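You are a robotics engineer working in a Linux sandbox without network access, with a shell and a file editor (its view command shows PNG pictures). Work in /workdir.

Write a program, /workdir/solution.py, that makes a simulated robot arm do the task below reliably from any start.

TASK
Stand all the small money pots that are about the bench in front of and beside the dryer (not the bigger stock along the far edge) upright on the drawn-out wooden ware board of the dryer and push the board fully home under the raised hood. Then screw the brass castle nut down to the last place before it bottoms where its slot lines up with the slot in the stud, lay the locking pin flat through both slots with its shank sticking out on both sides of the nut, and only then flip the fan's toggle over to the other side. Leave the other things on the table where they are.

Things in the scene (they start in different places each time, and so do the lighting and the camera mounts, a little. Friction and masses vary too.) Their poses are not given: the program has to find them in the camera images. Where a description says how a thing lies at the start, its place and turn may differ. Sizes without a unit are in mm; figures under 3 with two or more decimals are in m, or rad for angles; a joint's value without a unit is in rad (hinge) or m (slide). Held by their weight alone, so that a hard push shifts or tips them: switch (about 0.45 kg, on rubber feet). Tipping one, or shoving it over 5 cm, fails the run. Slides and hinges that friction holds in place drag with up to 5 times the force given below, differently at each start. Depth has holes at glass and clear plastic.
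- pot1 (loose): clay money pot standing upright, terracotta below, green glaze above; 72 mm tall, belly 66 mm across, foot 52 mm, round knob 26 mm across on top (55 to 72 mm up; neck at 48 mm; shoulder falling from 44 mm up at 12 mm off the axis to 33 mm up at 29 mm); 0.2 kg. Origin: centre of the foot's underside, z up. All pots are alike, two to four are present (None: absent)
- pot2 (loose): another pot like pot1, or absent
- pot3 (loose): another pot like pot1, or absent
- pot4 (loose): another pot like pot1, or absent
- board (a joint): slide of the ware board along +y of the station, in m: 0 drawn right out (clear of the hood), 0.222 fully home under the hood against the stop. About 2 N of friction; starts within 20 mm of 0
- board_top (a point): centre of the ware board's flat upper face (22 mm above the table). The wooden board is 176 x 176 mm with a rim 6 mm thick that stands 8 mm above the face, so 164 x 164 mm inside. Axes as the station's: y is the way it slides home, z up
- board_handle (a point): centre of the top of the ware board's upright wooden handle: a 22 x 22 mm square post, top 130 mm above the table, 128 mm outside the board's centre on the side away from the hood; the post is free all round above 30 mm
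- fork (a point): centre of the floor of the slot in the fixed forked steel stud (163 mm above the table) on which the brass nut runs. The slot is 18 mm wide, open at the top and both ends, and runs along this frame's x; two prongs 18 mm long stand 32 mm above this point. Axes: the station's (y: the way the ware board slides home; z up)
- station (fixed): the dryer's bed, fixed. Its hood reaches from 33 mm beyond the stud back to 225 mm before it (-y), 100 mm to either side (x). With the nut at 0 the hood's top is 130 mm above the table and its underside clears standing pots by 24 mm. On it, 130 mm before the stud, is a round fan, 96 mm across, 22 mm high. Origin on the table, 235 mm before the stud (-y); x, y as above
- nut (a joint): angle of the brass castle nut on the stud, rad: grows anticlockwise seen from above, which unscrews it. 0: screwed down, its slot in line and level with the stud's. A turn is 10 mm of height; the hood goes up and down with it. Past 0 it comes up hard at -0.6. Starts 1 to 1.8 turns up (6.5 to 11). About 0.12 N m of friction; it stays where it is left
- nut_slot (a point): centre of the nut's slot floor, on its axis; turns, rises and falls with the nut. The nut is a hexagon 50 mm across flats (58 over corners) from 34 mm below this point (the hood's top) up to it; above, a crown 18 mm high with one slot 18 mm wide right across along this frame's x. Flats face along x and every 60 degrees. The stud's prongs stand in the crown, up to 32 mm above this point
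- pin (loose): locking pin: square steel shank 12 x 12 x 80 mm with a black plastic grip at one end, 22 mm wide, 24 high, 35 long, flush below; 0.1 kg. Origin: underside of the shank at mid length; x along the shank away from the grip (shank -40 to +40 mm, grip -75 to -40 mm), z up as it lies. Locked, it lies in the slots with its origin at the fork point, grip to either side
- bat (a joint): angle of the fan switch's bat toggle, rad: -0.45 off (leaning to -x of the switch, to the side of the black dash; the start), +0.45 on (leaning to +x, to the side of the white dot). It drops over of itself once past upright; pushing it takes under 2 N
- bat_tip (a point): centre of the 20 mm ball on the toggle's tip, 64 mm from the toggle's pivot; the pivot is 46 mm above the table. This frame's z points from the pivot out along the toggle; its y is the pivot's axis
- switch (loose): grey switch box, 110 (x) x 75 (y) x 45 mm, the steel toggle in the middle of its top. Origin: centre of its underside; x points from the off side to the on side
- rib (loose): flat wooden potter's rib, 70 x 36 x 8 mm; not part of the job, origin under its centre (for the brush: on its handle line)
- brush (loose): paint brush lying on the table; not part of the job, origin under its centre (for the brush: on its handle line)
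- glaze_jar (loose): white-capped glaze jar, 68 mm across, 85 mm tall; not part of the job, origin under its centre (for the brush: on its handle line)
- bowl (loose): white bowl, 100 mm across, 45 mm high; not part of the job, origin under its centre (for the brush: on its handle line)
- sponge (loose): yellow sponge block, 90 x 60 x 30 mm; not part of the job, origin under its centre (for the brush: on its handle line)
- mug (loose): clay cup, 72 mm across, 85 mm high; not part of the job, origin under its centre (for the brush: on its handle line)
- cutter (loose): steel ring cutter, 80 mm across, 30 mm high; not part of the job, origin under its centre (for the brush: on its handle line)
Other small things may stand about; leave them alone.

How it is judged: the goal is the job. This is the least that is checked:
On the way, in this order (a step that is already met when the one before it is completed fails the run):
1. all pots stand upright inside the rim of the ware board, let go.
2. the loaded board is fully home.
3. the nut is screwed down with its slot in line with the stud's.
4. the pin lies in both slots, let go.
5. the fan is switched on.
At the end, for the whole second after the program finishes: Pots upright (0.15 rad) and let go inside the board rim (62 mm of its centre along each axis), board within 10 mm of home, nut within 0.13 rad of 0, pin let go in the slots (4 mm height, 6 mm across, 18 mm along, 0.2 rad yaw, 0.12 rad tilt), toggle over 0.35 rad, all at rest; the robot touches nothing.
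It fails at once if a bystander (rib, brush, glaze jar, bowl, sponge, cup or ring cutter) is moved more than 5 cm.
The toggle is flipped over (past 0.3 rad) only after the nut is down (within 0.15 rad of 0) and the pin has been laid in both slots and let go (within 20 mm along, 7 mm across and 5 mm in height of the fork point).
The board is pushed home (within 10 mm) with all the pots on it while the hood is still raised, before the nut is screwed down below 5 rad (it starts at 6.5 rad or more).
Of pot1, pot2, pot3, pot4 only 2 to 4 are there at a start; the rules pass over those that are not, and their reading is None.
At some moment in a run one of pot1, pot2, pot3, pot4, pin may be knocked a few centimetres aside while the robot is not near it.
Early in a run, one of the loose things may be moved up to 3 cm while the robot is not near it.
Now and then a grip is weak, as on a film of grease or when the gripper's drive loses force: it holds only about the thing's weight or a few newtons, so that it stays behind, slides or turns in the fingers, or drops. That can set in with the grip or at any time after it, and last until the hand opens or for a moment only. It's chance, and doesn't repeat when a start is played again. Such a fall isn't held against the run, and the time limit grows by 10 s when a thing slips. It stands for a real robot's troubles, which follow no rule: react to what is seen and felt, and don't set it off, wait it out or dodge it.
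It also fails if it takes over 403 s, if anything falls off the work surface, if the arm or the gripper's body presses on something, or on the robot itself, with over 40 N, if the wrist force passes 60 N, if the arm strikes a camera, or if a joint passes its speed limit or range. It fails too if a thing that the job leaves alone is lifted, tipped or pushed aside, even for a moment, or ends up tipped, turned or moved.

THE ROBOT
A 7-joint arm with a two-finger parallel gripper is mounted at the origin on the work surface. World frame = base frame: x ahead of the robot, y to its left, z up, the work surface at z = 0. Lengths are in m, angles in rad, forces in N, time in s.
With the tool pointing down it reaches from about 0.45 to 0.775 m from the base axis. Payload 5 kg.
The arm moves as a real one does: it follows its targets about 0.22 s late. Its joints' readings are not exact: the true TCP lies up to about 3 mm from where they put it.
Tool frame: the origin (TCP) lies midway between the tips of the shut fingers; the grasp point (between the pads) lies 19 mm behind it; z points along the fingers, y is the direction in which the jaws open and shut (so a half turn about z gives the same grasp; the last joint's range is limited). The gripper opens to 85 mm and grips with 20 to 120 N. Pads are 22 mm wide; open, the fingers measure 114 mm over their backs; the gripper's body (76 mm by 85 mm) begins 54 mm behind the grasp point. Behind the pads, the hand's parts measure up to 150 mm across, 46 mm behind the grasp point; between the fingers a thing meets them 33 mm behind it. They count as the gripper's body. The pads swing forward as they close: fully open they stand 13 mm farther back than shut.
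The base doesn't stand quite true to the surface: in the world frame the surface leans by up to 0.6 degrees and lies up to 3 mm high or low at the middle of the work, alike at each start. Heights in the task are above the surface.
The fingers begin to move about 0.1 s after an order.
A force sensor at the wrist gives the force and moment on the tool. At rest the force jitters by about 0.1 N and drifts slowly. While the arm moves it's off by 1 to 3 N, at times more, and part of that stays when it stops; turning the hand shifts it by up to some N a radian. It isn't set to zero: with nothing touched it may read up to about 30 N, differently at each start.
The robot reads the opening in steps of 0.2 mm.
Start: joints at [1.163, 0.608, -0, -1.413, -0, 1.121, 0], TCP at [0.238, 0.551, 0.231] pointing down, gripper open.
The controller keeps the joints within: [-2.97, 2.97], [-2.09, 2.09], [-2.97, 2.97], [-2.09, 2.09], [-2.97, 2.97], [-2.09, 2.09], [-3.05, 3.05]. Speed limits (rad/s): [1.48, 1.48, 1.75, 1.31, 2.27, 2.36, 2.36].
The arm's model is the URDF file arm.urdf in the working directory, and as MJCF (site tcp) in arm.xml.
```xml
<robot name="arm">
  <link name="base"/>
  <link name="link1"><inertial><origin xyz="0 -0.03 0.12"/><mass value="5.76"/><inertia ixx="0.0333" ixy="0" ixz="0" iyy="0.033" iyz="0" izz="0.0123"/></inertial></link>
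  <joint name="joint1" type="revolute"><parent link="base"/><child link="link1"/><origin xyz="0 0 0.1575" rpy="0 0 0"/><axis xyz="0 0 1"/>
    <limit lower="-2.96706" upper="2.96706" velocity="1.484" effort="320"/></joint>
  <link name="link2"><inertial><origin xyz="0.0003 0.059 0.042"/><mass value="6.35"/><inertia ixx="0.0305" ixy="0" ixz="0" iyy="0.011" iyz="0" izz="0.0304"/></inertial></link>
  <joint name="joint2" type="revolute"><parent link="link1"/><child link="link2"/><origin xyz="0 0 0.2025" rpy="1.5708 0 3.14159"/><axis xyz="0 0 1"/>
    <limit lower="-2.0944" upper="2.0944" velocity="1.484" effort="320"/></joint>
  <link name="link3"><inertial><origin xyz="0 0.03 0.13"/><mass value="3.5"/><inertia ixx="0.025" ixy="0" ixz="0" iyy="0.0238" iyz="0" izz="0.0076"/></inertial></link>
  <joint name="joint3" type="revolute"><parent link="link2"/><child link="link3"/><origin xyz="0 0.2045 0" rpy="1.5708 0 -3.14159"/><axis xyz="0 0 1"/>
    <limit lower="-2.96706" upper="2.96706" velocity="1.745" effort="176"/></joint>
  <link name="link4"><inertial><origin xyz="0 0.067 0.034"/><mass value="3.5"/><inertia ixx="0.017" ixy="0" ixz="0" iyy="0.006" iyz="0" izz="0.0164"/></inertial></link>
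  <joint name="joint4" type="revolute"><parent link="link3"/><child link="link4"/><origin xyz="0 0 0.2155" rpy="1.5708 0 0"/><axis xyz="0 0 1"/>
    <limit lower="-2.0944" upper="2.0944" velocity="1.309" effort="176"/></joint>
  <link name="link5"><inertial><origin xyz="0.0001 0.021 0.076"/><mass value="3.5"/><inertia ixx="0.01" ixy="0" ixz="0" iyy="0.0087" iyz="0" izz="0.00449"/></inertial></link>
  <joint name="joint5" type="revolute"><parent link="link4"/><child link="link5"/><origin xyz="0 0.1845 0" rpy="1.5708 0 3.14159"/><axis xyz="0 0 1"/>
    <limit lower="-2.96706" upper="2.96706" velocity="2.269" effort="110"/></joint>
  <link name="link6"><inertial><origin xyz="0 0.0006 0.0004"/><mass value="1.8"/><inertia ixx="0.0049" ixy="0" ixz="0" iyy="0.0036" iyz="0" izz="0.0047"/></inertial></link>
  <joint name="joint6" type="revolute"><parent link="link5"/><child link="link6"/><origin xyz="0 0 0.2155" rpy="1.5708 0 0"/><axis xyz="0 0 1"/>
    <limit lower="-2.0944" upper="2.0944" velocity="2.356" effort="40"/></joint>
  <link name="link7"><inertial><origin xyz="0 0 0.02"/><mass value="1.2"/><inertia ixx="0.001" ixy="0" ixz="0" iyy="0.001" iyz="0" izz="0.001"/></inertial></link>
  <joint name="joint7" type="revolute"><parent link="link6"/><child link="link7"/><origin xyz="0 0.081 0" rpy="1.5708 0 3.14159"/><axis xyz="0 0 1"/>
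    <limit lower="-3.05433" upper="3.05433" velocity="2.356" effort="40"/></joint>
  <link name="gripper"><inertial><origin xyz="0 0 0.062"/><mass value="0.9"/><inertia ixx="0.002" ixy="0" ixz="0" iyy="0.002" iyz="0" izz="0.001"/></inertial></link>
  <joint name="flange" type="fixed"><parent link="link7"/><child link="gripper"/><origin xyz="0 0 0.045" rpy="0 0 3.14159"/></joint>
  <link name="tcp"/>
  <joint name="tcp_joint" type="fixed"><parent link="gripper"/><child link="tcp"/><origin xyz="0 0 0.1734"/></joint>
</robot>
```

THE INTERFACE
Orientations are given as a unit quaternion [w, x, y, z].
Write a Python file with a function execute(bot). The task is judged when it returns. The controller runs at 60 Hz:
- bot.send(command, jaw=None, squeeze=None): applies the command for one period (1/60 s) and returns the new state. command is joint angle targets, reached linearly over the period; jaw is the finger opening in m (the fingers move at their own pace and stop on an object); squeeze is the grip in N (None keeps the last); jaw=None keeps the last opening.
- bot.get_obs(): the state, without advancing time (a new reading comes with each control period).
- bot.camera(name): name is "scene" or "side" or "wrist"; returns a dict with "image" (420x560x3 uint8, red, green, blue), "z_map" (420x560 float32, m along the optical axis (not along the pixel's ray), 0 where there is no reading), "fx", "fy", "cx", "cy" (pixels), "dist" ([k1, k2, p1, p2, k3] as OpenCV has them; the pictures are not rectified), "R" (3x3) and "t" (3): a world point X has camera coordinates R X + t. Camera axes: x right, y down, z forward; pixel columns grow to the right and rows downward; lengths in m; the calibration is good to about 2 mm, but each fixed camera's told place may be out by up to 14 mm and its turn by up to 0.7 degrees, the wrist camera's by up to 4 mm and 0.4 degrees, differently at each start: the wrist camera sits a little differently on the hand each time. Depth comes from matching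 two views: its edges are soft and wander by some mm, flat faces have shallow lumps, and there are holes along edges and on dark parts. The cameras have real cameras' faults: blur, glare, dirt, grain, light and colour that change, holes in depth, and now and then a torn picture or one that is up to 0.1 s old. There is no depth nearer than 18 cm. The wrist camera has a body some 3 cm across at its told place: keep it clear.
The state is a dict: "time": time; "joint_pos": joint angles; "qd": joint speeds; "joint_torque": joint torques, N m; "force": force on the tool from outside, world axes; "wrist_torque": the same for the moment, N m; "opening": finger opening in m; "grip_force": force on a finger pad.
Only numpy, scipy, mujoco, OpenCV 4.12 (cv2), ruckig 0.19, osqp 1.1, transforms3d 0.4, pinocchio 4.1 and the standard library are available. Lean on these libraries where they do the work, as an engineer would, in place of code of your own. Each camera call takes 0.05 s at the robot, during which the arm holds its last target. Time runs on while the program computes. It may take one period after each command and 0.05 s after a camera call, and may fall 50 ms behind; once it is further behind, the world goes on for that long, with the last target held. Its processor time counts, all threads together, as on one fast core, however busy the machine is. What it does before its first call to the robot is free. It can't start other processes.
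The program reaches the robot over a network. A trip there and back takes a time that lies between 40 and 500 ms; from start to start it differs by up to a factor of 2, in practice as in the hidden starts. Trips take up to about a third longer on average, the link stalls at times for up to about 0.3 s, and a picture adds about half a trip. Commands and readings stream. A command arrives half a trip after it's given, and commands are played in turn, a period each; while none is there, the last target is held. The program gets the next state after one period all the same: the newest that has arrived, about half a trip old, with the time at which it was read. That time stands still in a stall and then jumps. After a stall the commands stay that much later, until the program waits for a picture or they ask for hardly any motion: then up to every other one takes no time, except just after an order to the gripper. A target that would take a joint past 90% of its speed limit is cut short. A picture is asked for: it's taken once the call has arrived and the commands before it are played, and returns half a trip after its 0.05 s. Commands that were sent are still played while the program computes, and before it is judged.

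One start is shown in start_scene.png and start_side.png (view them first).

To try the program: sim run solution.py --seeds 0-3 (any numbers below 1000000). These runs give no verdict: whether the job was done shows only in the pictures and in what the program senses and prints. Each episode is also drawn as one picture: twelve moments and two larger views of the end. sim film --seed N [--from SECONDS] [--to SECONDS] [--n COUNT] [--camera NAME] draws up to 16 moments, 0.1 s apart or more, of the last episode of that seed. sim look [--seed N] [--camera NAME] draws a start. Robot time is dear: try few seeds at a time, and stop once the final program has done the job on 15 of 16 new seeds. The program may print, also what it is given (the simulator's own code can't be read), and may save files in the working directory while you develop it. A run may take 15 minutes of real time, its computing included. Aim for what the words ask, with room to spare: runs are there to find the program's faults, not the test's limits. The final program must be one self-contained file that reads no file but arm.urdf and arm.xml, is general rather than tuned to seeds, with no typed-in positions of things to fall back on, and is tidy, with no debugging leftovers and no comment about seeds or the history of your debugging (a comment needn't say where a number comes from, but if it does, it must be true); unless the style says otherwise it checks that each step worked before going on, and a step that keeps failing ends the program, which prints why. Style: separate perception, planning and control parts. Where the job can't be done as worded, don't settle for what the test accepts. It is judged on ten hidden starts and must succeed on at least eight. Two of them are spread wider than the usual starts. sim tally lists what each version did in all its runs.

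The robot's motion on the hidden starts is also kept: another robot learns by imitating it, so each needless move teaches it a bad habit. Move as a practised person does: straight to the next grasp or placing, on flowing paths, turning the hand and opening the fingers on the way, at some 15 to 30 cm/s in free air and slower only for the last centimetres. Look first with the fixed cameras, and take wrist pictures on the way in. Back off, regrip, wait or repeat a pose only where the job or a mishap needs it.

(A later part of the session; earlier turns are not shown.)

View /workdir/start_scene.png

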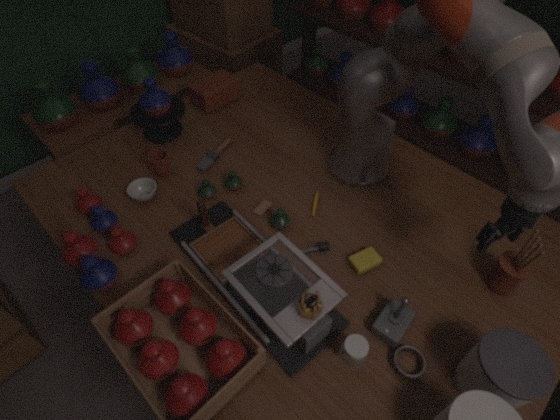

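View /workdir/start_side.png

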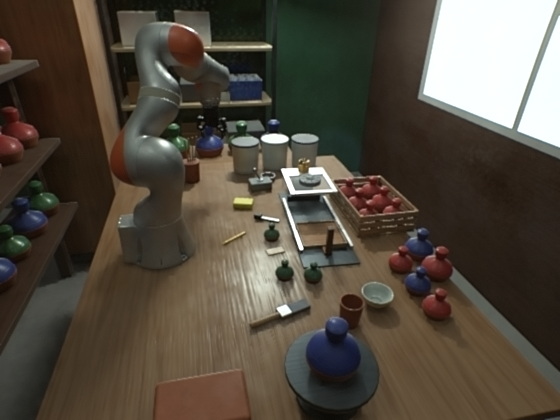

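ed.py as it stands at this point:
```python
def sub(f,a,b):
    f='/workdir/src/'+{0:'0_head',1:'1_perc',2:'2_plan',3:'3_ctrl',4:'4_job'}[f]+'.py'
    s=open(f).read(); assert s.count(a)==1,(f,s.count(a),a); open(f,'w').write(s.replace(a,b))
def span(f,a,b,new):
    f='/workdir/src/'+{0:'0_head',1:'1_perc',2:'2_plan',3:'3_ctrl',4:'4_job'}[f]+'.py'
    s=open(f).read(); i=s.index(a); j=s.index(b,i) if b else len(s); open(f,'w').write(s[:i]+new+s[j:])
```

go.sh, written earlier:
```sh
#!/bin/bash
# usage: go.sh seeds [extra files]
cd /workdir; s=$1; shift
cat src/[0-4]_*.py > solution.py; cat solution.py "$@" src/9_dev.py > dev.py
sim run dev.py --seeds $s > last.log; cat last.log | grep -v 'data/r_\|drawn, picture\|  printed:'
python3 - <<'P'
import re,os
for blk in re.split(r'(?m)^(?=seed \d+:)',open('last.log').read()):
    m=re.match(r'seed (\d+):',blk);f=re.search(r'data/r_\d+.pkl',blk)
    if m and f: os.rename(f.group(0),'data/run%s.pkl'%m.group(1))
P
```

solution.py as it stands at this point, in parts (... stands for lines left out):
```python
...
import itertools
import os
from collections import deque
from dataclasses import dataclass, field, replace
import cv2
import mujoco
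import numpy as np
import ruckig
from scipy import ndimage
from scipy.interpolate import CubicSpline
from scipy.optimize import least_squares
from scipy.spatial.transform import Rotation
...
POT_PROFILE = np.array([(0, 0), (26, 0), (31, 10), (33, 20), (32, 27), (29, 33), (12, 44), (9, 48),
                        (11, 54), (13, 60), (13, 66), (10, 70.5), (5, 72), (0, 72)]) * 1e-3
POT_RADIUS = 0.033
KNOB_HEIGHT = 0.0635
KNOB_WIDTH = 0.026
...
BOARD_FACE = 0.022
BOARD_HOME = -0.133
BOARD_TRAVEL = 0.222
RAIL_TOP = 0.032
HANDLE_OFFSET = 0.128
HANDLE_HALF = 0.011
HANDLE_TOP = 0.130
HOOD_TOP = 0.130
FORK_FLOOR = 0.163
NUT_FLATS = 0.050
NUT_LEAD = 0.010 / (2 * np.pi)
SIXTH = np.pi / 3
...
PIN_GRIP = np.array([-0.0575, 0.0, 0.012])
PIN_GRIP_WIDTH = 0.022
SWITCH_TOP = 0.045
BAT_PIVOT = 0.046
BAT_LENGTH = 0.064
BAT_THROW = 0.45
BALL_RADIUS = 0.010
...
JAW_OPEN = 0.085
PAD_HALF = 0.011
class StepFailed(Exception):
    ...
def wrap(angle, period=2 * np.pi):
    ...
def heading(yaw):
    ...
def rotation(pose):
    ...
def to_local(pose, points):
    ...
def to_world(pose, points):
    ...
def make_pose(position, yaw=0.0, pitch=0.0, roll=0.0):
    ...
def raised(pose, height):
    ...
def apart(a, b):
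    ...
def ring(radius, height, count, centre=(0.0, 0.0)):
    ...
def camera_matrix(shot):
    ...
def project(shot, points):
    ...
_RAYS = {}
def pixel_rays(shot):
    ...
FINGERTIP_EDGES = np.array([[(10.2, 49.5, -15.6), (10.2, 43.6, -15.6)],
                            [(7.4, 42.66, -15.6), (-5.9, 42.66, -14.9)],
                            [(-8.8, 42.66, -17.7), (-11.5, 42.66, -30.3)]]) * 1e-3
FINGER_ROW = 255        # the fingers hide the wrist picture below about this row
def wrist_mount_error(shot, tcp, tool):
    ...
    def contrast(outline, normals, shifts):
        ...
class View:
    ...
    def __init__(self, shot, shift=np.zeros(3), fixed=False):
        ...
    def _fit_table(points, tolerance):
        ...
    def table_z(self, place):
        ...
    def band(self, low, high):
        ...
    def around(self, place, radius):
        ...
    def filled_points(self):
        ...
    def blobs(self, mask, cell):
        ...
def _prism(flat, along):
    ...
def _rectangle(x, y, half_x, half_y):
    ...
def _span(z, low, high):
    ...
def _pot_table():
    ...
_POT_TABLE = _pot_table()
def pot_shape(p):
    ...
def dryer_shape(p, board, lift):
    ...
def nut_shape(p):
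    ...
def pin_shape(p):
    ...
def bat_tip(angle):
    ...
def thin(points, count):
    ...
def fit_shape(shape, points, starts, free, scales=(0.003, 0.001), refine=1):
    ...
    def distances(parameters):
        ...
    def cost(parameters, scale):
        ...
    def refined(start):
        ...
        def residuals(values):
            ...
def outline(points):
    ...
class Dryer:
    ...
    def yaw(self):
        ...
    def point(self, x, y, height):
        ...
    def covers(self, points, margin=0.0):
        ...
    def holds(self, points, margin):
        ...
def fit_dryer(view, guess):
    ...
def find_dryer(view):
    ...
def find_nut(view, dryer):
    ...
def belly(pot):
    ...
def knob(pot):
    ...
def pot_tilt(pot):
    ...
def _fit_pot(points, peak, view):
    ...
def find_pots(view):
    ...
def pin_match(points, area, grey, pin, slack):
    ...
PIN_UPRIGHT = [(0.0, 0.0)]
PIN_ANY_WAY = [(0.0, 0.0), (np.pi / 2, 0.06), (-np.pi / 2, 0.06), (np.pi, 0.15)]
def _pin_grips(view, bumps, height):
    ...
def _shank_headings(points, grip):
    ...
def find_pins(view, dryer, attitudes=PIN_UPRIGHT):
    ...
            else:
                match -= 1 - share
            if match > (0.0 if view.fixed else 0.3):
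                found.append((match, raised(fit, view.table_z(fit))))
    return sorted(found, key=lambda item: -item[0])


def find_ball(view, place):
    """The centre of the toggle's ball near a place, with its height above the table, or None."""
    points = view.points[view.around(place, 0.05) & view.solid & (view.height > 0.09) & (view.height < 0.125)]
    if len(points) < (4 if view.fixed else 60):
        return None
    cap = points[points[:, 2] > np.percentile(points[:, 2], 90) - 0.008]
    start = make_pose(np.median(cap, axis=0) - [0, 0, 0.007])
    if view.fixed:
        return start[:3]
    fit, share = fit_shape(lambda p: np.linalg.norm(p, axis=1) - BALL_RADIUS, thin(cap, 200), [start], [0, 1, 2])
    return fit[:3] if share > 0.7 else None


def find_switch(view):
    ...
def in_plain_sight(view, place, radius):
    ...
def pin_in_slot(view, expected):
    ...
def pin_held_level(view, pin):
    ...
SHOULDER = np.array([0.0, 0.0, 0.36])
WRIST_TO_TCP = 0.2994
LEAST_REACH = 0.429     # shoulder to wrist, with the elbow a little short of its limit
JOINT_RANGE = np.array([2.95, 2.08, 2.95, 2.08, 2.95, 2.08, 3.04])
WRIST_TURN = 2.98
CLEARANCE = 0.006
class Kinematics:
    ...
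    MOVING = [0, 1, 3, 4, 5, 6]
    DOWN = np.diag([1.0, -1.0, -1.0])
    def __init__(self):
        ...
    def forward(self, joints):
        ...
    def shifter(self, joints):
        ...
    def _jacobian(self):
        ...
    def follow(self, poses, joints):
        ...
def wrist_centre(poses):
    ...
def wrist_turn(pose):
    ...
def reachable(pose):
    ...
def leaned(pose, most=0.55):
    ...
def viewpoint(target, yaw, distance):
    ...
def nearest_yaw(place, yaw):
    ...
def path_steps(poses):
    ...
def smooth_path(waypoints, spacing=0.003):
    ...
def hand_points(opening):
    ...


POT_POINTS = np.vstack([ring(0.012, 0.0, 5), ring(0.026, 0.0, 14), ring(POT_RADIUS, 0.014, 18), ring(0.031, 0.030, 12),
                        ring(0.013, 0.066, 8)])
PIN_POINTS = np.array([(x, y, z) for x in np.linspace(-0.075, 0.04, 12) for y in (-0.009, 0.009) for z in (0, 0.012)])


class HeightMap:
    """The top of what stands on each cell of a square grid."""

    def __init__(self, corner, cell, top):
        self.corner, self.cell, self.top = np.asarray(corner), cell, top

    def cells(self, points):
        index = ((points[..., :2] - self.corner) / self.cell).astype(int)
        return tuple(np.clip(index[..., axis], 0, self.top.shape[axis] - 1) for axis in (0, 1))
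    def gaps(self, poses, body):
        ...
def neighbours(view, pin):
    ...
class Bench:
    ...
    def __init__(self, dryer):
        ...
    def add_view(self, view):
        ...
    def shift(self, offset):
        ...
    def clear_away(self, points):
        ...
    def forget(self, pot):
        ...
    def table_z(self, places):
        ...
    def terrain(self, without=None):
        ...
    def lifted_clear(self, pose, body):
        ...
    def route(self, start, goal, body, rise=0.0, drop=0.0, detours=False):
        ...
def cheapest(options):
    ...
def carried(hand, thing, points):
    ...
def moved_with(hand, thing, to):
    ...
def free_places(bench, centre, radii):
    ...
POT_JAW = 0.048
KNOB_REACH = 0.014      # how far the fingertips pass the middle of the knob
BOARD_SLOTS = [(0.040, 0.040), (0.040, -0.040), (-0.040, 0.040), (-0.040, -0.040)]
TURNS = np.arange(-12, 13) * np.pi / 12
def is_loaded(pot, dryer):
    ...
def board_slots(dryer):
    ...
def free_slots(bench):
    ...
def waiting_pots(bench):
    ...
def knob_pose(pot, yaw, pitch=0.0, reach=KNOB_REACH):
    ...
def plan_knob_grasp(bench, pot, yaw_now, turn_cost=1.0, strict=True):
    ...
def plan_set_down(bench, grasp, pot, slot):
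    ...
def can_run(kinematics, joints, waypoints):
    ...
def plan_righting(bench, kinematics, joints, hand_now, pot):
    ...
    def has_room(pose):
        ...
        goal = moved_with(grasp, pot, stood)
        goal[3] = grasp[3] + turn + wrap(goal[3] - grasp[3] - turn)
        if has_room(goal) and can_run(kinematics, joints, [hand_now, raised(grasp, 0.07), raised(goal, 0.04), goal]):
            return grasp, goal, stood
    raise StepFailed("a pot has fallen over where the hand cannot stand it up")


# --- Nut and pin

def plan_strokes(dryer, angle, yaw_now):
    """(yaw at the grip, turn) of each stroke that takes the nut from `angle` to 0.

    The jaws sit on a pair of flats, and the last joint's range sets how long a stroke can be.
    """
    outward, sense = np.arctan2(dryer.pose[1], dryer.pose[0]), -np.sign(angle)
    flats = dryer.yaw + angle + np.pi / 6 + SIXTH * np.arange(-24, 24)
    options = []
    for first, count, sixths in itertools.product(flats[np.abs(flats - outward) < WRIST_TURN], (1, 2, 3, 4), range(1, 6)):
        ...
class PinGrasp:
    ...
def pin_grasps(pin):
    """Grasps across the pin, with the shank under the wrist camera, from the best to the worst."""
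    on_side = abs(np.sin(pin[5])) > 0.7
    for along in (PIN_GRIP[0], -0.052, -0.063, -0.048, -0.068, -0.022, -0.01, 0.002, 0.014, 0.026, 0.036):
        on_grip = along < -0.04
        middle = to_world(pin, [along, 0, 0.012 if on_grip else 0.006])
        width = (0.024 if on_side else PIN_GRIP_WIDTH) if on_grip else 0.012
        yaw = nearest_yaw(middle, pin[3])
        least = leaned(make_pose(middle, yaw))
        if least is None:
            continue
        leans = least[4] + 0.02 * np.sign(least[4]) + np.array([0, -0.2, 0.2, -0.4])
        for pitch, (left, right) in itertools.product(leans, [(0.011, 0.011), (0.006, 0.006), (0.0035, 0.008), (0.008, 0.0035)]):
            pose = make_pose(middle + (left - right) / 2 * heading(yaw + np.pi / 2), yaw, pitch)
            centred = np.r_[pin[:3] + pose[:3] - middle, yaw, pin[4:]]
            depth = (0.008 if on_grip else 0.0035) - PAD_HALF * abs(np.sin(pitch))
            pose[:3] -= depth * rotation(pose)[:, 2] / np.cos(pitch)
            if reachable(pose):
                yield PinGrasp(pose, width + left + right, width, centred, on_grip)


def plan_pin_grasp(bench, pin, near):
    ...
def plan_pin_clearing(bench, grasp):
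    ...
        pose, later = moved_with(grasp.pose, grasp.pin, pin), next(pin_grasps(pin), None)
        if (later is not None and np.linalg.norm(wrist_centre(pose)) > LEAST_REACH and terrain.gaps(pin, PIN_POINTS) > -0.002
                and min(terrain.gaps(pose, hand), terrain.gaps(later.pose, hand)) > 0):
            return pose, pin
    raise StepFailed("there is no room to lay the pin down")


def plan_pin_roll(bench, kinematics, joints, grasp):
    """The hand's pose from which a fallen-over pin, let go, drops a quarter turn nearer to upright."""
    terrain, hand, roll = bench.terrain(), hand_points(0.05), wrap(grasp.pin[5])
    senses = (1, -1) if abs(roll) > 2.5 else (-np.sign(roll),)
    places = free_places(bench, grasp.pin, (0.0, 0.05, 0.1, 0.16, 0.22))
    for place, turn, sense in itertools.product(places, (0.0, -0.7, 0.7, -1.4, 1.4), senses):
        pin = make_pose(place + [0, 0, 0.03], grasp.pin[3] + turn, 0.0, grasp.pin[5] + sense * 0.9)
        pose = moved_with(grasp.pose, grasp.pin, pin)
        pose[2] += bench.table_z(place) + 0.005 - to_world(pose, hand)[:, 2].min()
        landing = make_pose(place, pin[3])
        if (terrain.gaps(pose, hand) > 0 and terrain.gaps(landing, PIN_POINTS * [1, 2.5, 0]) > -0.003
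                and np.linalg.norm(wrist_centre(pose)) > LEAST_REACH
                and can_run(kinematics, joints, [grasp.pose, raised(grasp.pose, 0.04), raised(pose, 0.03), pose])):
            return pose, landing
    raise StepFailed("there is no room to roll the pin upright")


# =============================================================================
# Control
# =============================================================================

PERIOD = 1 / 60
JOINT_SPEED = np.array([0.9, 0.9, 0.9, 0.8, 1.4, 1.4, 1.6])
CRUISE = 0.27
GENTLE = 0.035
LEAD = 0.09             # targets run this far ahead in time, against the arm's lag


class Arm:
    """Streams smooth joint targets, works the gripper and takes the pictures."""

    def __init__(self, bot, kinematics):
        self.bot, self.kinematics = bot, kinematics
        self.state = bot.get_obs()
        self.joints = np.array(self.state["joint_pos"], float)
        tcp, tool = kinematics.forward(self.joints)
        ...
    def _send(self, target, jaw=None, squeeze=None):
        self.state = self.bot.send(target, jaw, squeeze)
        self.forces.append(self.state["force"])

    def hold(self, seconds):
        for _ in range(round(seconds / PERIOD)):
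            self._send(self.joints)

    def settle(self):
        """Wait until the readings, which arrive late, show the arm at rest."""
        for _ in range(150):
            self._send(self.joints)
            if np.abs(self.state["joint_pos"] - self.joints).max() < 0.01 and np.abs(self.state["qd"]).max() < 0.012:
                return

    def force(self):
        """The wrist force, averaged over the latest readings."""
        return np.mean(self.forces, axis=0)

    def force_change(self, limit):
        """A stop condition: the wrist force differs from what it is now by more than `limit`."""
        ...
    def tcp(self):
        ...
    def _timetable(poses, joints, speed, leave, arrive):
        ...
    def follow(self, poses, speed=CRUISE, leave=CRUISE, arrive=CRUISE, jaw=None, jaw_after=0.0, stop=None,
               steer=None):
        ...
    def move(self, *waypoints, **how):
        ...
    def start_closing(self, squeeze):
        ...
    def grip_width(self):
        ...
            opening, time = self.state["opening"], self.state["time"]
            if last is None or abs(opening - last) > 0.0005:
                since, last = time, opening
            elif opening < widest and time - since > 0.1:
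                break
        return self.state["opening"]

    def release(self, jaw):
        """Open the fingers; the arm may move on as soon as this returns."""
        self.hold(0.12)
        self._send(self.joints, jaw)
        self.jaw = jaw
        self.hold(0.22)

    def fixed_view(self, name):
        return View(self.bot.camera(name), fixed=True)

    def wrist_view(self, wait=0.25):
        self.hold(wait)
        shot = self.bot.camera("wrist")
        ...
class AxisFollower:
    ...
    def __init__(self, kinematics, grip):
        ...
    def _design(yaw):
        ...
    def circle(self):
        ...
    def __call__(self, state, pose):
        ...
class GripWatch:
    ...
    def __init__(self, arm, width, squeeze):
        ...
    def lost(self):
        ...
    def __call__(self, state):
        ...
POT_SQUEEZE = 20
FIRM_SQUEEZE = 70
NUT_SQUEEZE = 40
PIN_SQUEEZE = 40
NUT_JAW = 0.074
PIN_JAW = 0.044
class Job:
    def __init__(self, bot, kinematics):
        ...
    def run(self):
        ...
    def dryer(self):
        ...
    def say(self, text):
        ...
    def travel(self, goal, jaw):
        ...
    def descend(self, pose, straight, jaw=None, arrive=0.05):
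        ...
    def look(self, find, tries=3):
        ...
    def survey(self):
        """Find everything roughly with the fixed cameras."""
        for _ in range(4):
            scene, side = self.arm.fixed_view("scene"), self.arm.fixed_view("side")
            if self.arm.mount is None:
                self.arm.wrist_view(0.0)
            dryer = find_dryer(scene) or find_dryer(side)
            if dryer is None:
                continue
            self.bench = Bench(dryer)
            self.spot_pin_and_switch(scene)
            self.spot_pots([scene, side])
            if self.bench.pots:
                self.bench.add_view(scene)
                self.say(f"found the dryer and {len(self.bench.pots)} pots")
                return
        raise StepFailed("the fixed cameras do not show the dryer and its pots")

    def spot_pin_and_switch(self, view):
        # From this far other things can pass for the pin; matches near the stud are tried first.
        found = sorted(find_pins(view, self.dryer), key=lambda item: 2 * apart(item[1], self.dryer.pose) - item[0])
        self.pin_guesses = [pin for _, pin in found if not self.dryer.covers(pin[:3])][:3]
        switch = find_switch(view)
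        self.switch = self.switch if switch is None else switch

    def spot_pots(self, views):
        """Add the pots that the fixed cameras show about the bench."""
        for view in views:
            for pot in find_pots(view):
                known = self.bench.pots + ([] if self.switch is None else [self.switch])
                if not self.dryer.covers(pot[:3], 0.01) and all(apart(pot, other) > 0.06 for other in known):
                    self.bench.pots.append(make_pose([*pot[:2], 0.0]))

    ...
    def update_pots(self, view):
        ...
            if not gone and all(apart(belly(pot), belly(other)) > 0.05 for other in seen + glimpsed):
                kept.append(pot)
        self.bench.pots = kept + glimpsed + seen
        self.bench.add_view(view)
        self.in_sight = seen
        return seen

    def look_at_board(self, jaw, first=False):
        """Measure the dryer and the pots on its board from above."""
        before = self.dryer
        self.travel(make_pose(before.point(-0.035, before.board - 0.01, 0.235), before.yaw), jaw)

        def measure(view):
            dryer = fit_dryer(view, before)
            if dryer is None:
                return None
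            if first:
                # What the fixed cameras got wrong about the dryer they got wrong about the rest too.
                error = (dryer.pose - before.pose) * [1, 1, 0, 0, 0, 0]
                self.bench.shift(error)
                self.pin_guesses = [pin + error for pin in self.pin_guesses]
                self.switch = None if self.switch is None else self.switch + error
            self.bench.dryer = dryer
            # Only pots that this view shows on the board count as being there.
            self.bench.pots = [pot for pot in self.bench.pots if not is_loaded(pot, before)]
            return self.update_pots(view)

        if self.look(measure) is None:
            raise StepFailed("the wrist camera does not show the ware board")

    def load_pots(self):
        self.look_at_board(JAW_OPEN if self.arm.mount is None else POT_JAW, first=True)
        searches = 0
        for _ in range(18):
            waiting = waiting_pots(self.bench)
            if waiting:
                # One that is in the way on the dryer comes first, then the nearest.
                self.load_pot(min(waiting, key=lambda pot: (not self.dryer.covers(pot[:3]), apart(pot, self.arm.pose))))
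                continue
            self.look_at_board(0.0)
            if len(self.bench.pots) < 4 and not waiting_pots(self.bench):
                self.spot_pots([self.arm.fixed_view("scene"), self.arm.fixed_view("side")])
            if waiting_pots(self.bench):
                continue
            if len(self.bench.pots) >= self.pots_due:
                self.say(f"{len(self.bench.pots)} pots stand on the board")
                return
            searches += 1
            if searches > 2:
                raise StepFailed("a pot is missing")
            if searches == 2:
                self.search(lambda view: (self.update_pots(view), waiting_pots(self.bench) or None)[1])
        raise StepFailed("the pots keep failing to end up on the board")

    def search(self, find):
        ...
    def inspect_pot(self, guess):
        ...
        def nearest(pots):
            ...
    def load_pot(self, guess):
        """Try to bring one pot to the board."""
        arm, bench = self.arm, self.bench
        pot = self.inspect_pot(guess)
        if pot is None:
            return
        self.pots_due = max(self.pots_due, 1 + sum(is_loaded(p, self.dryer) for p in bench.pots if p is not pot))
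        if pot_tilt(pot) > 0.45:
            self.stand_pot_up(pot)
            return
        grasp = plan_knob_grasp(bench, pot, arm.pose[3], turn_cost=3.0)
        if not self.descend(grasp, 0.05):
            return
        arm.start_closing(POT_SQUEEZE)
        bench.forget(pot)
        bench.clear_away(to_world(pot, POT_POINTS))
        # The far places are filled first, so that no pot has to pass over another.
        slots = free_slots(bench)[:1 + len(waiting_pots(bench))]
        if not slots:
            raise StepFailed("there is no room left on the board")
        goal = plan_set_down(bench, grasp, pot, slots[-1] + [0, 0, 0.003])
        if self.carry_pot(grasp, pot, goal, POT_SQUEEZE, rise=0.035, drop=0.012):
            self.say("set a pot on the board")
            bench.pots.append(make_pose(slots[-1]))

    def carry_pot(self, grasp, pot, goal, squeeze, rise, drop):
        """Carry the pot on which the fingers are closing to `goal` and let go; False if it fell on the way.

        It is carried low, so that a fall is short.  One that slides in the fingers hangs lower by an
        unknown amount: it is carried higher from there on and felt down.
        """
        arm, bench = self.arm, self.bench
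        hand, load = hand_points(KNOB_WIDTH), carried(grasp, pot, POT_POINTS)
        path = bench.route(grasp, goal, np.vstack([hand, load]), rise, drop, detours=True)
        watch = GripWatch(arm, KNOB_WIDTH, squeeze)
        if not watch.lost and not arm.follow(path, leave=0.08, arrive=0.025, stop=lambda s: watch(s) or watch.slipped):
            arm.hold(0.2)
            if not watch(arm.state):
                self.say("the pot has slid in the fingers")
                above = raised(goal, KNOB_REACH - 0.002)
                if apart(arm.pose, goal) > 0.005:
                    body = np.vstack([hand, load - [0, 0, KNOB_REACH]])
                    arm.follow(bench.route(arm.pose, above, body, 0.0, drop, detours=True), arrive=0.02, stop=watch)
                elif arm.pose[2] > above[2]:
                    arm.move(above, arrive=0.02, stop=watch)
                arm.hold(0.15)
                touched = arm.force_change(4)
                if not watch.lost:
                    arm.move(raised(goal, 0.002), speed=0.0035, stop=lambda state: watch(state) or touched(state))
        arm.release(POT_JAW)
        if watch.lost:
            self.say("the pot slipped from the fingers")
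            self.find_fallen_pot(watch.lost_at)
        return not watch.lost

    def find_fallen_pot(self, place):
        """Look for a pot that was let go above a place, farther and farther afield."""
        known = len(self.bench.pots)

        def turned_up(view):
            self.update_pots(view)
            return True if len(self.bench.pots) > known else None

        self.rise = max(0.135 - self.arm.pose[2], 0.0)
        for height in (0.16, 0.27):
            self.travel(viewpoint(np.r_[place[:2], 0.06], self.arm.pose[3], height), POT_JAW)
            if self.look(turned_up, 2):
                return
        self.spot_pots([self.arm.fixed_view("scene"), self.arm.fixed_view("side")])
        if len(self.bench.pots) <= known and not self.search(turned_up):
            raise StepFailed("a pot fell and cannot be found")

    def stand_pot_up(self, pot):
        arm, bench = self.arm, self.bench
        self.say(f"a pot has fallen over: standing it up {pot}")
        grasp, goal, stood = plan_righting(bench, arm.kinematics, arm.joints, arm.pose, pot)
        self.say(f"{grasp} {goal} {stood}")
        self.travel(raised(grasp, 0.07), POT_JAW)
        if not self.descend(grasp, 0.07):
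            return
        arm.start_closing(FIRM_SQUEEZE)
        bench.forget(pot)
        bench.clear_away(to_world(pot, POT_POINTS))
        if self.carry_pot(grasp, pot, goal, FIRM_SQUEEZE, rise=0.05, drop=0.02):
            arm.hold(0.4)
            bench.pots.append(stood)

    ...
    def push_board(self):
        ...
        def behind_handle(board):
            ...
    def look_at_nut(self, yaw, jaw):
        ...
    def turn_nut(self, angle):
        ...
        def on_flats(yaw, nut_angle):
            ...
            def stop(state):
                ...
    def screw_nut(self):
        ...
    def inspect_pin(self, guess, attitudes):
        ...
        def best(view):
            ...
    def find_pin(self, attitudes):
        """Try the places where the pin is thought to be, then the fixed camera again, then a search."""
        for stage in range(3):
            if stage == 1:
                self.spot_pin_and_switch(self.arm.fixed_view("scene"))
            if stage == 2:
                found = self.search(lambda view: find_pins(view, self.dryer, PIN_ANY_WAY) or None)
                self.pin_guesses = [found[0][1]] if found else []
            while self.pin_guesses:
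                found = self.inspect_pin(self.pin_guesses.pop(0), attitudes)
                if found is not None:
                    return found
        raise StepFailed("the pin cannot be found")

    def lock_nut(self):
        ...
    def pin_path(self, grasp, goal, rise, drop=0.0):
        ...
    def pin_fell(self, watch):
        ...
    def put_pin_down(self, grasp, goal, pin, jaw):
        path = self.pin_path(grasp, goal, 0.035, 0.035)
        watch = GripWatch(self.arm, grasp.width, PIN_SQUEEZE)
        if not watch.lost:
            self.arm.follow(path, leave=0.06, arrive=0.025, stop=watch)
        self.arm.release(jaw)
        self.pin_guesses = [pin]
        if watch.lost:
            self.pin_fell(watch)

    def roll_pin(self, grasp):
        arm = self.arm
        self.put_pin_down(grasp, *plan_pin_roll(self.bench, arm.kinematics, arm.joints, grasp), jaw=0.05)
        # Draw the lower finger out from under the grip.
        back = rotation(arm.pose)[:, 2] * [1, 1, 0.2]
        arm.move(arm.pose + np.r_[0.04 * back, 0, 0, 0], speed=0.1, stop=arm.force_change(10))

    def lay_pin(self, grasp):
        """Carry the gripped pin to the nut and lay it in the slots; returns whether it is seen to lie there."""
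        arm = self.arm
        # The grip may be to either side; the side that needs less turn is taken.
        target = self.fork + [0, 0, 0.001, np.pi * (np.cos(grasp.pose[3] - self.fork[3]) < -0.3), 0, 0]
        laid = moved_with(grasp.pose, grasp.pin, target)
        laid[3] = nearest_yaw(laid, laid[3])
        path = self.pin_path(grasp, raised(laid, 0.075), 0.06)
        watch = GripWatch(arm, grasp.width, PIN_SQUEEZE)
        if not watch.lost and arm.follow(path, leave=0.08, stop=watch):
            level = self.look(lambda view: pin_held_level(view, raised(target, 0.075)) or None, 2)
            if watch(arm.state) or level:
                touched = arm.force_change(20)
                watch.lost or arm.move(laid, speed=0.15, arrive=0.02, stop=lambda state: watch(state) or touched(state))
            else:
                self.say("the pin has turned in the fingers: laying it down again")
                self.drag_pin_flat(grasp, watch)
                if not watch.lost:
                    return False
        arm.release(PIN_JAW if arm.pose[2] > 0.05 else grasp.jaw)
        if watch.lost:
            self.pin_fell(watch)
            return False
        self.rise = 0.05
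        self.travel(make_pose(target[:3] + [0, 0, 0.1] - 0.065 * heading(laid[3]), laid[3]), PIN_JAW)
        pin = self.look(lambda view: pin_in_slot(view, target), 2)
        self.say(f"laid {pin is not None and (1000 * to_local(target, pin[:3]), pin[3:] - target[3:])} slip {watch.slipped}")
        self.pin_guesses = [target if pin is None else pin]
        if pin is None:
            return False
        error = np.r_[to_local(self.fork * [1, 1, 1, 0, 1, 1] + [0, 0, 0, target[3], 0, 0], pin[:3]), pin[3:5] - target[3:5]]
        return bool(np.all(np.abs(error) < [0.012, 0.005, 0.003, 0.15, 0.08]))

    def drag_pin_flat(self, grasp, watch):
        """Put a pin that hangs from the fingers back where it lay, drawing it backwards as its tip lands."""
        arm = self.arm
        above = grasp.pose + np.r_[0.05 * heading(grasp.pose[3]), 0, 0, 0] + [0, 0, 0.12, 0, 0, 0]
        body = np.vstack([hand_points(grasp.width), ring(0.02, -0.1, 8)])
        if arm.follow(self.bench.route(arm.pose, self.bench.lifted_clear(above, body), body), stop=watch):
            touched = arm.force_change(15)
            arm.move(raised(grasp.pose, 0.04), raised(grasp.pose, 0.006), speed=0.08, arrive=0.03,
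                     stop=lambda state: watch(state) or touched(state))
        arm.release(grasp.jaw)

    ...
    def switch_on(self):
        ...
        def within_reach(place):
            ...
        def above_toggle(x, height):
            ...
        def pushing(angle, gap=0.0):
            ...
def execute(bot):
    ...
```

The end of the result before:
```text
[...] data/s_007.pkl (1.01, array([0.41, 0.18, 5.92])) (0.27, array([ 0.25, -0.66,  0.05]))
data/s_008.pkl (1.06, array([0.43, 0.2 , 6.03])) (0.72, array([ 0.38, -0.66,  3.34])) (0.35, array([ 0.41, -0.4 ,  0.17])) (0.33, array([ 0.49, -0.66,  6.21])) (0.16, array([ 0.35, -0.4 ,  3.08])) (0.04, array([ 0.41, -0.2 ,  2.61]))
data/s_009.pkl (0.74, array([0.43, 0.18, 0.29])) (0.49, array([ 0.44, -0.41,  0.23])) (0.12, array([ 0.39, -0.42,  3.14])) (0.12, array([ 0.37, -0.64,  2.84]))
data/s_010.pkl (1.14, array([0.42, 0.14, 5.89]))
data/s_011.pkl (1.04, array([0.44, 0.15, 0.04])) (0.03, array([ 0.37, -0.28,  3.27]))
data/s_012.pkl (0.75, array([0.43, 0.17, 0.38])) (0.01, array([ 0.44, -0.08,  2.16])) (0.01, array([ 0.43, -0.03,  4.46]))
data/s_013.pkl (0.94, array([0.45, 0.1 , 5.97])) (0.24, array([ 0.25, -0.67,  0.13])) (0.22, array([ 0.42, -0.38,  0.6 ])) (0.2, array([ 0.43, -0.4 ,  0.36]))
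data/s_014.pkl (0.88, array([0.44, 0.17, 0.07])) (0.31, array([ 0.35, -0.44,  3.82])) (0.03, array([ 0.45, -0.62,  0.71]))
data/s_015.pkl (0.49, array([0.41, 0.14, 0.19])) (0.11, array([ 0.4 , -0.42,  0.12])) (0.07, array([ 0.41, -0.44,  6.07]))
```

```bash
cd /workdir && python3 - <<'E'
from ed import *
sub(1,'''def find_ball(view, place):''','''def spot_pins(view, dryer, least=-np.inf):
    """Guesses at the pin from a fixed camera.  From so far other things pass for it: those near the stud come first."""
    ranked = sorted(((match - 2 * apart(pin, dryer.pose), pin) for match, pin in find_pins(view, dryer)),
                    key=lambda item: -item[0])
    return [pin for rank, pin in ranked if rank > least and not dryer.covers(pin[:3])][:3]


def find_ball(view, place):''')
span(4,'    def spot_pin_and_switch','    def spot_pots','')
sub(4,'''            self.spot_pin_and_switch(scene)
''','''            self.pin_guesses = spot_pins(scene, dryer, least=-0.3)
            self.switch = find_switch(scene)
''')
sub(4,'''                self.spot_pin_and_switch(self.arm.fixed_view("scene"))''','''                self.pin_guesses = spot_pins(self.arm.fixed_view("scene"), self.dryer)''')

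# gripper
span(3,'    def settle(self):','    def force(self):','')
span(3,'    def release(self, jaw):','    def fixed_view','''    def open(self, jaw):
        self._send(self.joints, jaw)
        self.jaw = jaw

    def release(self, jaw):
        """Let go of a thing that has just been set down; the arm may move on as soon as this returns."""
        self.hold(0.12)
        self.open(jaw)
        self.hold(0.22)

''')
span(4,'''        if self.carry_pot(grasp, pot, goal, POT_SQUEEZE''','    def find_fallen_pot','''        watch = self.carry_pot(grasp, pot, goal, POT_SQUEEZE, rise=0.035, drop=0.012)
        if not watch.lost:
            self.say("set a pot on the board")
            bench.pots.append(make_pose(slots[-1]))
            if watch.slipped:
                self.look_at_board(POT_JAW)

    def carry_pot(self, grasp, pot, goal, squeeze, rise, drop):
        """Carry the pot on which the fingers are closing to `goal` and let go; returns how the grip fared.

        It is carried low, so that a fall is short.
        """
        arm, bench = self.arm, self.bench
        hand, load = hand_points(KNOB_WIDTH), carried(grasp, pot, POT_POINTS)
        path = bench.route(grasp, goal, np.vstack([hand, load]), rise, drop, detours=True)
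        watch = GripWatch(arm, KNOB_WIDTH, squeeze)

        def slipping(state):
            # The first lift is always finished, or the fingers would shut on top of a pot that stayed behind.
            return (watch(state) or watch.slipped) and np.linalg.norm((arm.pose - grasp)[:3]) > 0.03

        if not watch.lost and not arm.follow(path, leave=0.08, arrive=0.025, stop=slipping):
            arm.hold(0.2)
            if not watch(arm.state):
                self.say("the pot has slid in the fingers")
                self.feel_pot_down(goal, np.vstack([hand, load - [0, 0, KNOB_REACH]]), drop, watch)
        if watch.lost:
            self.say("the pot slipped from the fingers")
            arm.open(POT_JAW)
            self.find_fallen_pot(watch.lost_at)
        else:
            arm.release(POT_JAW)
        return watch

    def feel_pot_down(self, goal, body, drop, watch):
        """Set down a pot that hangs lower than it was taken: carry it higher, then lower it until it is felt to land."""
        arm, above = self.arm, raised(goal, KNOB_REACH - 0.002)
        if apart(arm.pose, goal) > 0.005:
            path = self.bench.route(arm.pose, above, body, 0.0, drop, detours=True)
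            arm.follow(path, arrive=0.02, stop=watch)
        elif arm.pose[2] > above[2]:
            arm.move(above, arrive=0.02, stop=watch)
        if not watch.lost:
            arm.hold(0.15)
            arm.move(raised(goal, 0.002), speed=0.0035, stop=either(watch, arm.force_change(4)))

''')
sub(4,'''        if self.carry_pot(grasp, pot, goal, FIRM_SQUEEZE, rise=0.05, drop=0.02):''','''        if not self.carry_pot(grasp, pot, goal, FIRM_SQUEEZE, rise=0.05, drop=0.02).lost:''')
sub(3,'''class Arm:
''','''def either(*conditions):
    """A stop condition that is met when any of these is."""
    return lambda state: any([condition(state) for condition in conditions])


class Arm:
''')
sub(4,'''                touched = arm.force_change(20)
                watch.lost or arm.move(laid, speed=0.15, arrive=0.02, stop=lambda state: watch(state) or touched(state))
            else:
''','''                arm.move(laid, speed=0.15, arrive=0.02, stop=either(watch, arm.force_change(20)))
            elif not watch.lost:
''')
sub(4,'''            if watch(arm.state) or level:''','''            if not watch(arm.state) and level:''')
sub(4,'''            touched = arm.force_change(15)
            arm.move(raised(grasp.pose, 0.04), raised(grasp.pose, 0.006), speed=0.08, arrive=0.03,
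                     stop=lambda state: watch(state) or touched(state))''','''            arm.move(raised(grasp.pose, 0.04), raised(grasp.pose, 0.006), speed=0.08, arrive=0.03,
                     stop=either(watch, arm.force_change(15)))''')
sub(4,'''                self.search(lambda view: (self.update_pots(view), waiting_pots(self.bench) or None)[1])''','''                self.search(self.shows_waiting_pots)''')
sub(4,'''    def look_at_board(self''','''    def shows_waiting_pots(self, view):
        self.update_pots(view)
        return waiting_pots(self.bench) or None

    def look_at_board(self''')

# pin roll
sub(2,'''    on_side = abs(np.sin(pin[5])) > 0.7
''','''    on_side, fallen = abs(np.sin(pin[5])) > 0.7, abs(wrap(pin[5])) > 0.7
''')
sub(2,'''            depth = (0.008 if on_grip else 0.0035) - PAD_HALF * abs(np.sin(pitch))
''','''            depth = (0.008 if on_grip else 0.0035) - PAD_HALF * abs(np.sin(pitch))
            if on_grip and fallen:
                depth = min(depth, -0.003)      # only by its top, so that it can be rolled
''')
span(2,'def plan_pin_roll',None,'''def plan_pin_roll(bench, kinematics, joints, grasp):
    """The hand's pose that stands a fallen-over pin on an edge, from which it drops a quarter turn towards upright."""
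    terrain, hand, roll = bench.terrain(), hand_points(grasp.width + PIN_ROLL_GAP), wrap(grasp.pin[5])
    senses = (1, -1) if abs(roll) > 2.5 else (-np.sign(roll),)
    places = free_places(bench, grasp.pin, (0.0, 0.04, 0.08, 0.12, 0.17, 0.23))
    for place, turn, sense in itertools.product(places, sorted(TURNS[::2], key=abs), senses):
        pin = make_pose(place, grasp.pin[3] + turn, 0.07, grasp.pin[5] + sense * 0.85)
        pin[2] += place[2] + 0.002 - to_world(pin, PIN_CORNERS)[:, 2].min()
        pose = moved_with(grasp.pose, grasp.pin, pin)
        pose[2] += max(0.0, place[2] + 0.003 - to_world(pose, hand)[:, 2].min())
        landing = make_pose(place, pin[3])
        if (terrain.gaps(pose, hand) > 0 and terrain.gaps(landing, PIN_POINTS * [1, 3.5, 0]) > -0.003
                and np.linalg.norm(wrist_centre(pose)) > LEAST_REACH
                and can_run(kinematics, joints, [grasp.pose, raised(grasp.pose, 0.04), raised(pose, 0.03), pose])):
            return pose, landing
    raise StepFailed("there is no room to roll the pin upright")


''')
sub(2,'''

class HeightMap:''','''PIN_CORNERS = np.array([*itertools.product((-0.075, -0.04), (-0.011, 0.011), (0, 0.024)),
                        *itertools.product((0.04,), (-0.006, 0.006), (0, 0.012))])


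class HeightMap:''')
sub(2,'''# --- Nut and pin
''','''# --- Nut and pin

PIN_ROLL_GAP = 0.006    # how far the fingers open to let go of a pin that stands on an edge

''')
span(4,'    def roll_pin','    def lay_pin','''    def roll_pin(self, grasp):
        arm = self.arm
        goal, landing = plan_pin_roll(self.bench, arm.kinematics, arm.joints, grasp)
        if self.put_pin_down(grasp, goal, landing, grasp.width + PIN_ROLL_GAP):
            # Draw the lower finger out from under the grip.
            arm.move(goal + np.r_[0.03 * rotation(goal)[:, 2], 0, 0, 0], speed=0.08, stop=arm.force_change(10))
            self.rise = 0.02

''')
sub(4,'''        if watch.lost:
            self.pin_fell(watch)

''','''        if watch.lost:
            self.pin_fell(watch)
        return not watch.lost

''')
E
cat > inj_pin.py <<'E'


def _run(self):
    arm=self.arm
    self.survey(); self.look_at_board(POT_JAW, first=True)
    todo=[1.2,-1.2,1.2]
    def lay(grasp):
        if not todo: return True
        r=todo.pop(0)
        watch = GripWatch(arm, grasp.width, PIN_SQUEEZE)
        g=raised(grasp.pose,0.07); g[5]=r
        g[:3]+=0.0
        try: arm.move(raised(grasp.pose,0.05), g)
        except StepFailed:
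            g[5]=-r; arm.move(raised(grasp.pose,0.05), g)
        self.say('test drop'); arm.release(0.06); arm.hold(0.5); arm.move(raised(g,0.04))
        self.pin_guesses=[grasp.pin]; self.rise=0.0
        return False
    self.lay_pin=lay
    try: self.lock_nut()
    except StepFailed as e: print(e)
Job.run=_run
E
./go.sh 30-31 inj_pin.py
```

```text
seed 30: ran (68.61 s, 3.31 s of it while the program computed)
  peaks (forces smoothed over 0.04 s; joint_speed as a share of its limit): {'wrist_N': 17.19, 'joint_speed': 0.67}
       0.0 s  found the dryer and 4 pots
       7.9 s  pin [0.3594 0.3282 0.0034 0.4272 0.     0.    ] [0.307  0.3044 0.0074 0.4272 0.     0.    ] 0.033999999999999996 True
      12.1 s  test drop
      15.5 s  pin [0.3528 0.3279 0.0033 0.4512 0.0003 0.    ] [0.3011 0.3029 0.0073 0.4512 0.     0.    ] 0.033999999999999996 True
      19.4 s  test drop
      22.4 s  pin [0.3537 0.323  0.0117 0.7091 0.0628 1.5708] [0.318  0.2766 0.0183 0.7091 0.04   0.    ] 0.046 True
      24.3 s  the pin has fallen over: rolling it upright
      30.5 s  pin [0.3677 0.2857 0.0122 4.9277 0.063  1.5708] [ 0.3449  0.3338  0.0184 -1.3555  0.      0.    ] 0.046 True
      32.5 s  the pin has fallen over: rolling it upright
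      34.3 s  the pin slipped from the fingers
      35.7 s  pin [0.3684 0.2842 0.0125 4.9077 0.0632 1.5708] [ 0.3478  0.338   0.0191 -1.3755  0.2     0.    ] 0.035500000000000004 True
      38.0 s  the pin has fallen over: rolling it upright
      46.9 s  pin [0.3705 0.2899 0.0121 3.3247 0.0638 1.5708] [0.4247 0.3121 0.0187 3.3247 0.     0.    ] 0.046 True
      49.0 s  the pin has fallen over: rolling it upright
      57.1 s  pin [0.1393 0.282  0.0124 0.2089 0.062  1.5708] [0.1437 0.2768 0.0144 0.2089 0.54   0.    ] 0.034 False
      58.9 s  the pin's grip is hemmed in: moving the pin by its shank
      62.8 s  pin [0.1638 0.2827 0.0125 0.2187 0.0609 1.5708] [0.1451 0.2724 0.0162 0.2187 0.56   0.    ] 0.034 False
      64.6 s  the pin's grip is hemmed in: moving the pin by its shank
    the pin does not stay in the slots
seed 31: ran (63.38 s, 1.43 s of it while the program computed)
  peaks (forces smoothed over 0.04 s; joint_speed as a share of its limit): {'wrist_N': 15.78, 'joint_speed': 0.67}
       0.0 s  found the dryer and 2 pots
       7.0 s  pin [0.4261 0.1612 0.0036 0.2598 0.     0.    ] [0.3697 0.1462 0.0089 0.2598 0.12   0.    ] 0.044 True
      10.8 s  test drop
      13.9 s  pin [0.4257 0.1603 0.0036 0.2455 0.0001 0.    ] [0.3691 0.1461 0.0089 0.2455 0.12   0.    ] 0.044 True
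      17.7 s  test drop
      20.7 s  pin [ 0.4109  0.1578  0.0038  0.3106 -0.0033  0.    ] [0.3551 0.1399 0.0096 0.3106 0.18   0.    ] 0.044 True
      24.4 s  test drop
      27.5 s  pin [ 0.4071  0.1529  0.0122  6.1064  0.0592 -1.5708] [ 0.3532  0.1748  0.0186 -0.1768  0.16    0.    ] 0.046 True
      29.3 s  the pin has fallen over: rolling it upright
      34.8 s  pin [ 0.4043  0.1583  0.0124  0.3912  0.0594 -1.5708] [0.3472 0.1478 0.0188 0.3912 0.2    0.    ] 0.046 True
      36.5 s  the pin has fallen over: rolling it upright
      41.7 s  pin [ 0.4023  0.1617  0.0124  0.369   0.0581 -1.5708] [0.345  0.1524 0.0187 0.369  0.2    0.    ] 0.046 True
      43.5 s  the pin has fallen over: rolling it upright
      49.0 s  pin [ 0.4435  0.168   0.012   6.1151  0.0609 -1.5708] [ 0.3889  0.1895  0.0185 -0.1681  0.      0.    ] 0.046 True
      50.8 s  the pin has fallen over: rolling it upright
      56.5 s  pin [ 0.4409  0.1727  0.0121  0.3607  0.0615 -1.5708] [0.3832 0.1637 0.0186 0.3607 0.06   0.    ] 0.046 True
      58.3 s  the pin has fallen over: rolling it upright
    the pin does not stay in the slots
2 run
version 10, dev.py: 2 runs, on seeds 30-31; peak wrist force 17 N, highest fall 26 mm, largest shift of a thing to be left alone 0 mm
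The program as it stands hasn't run.
```

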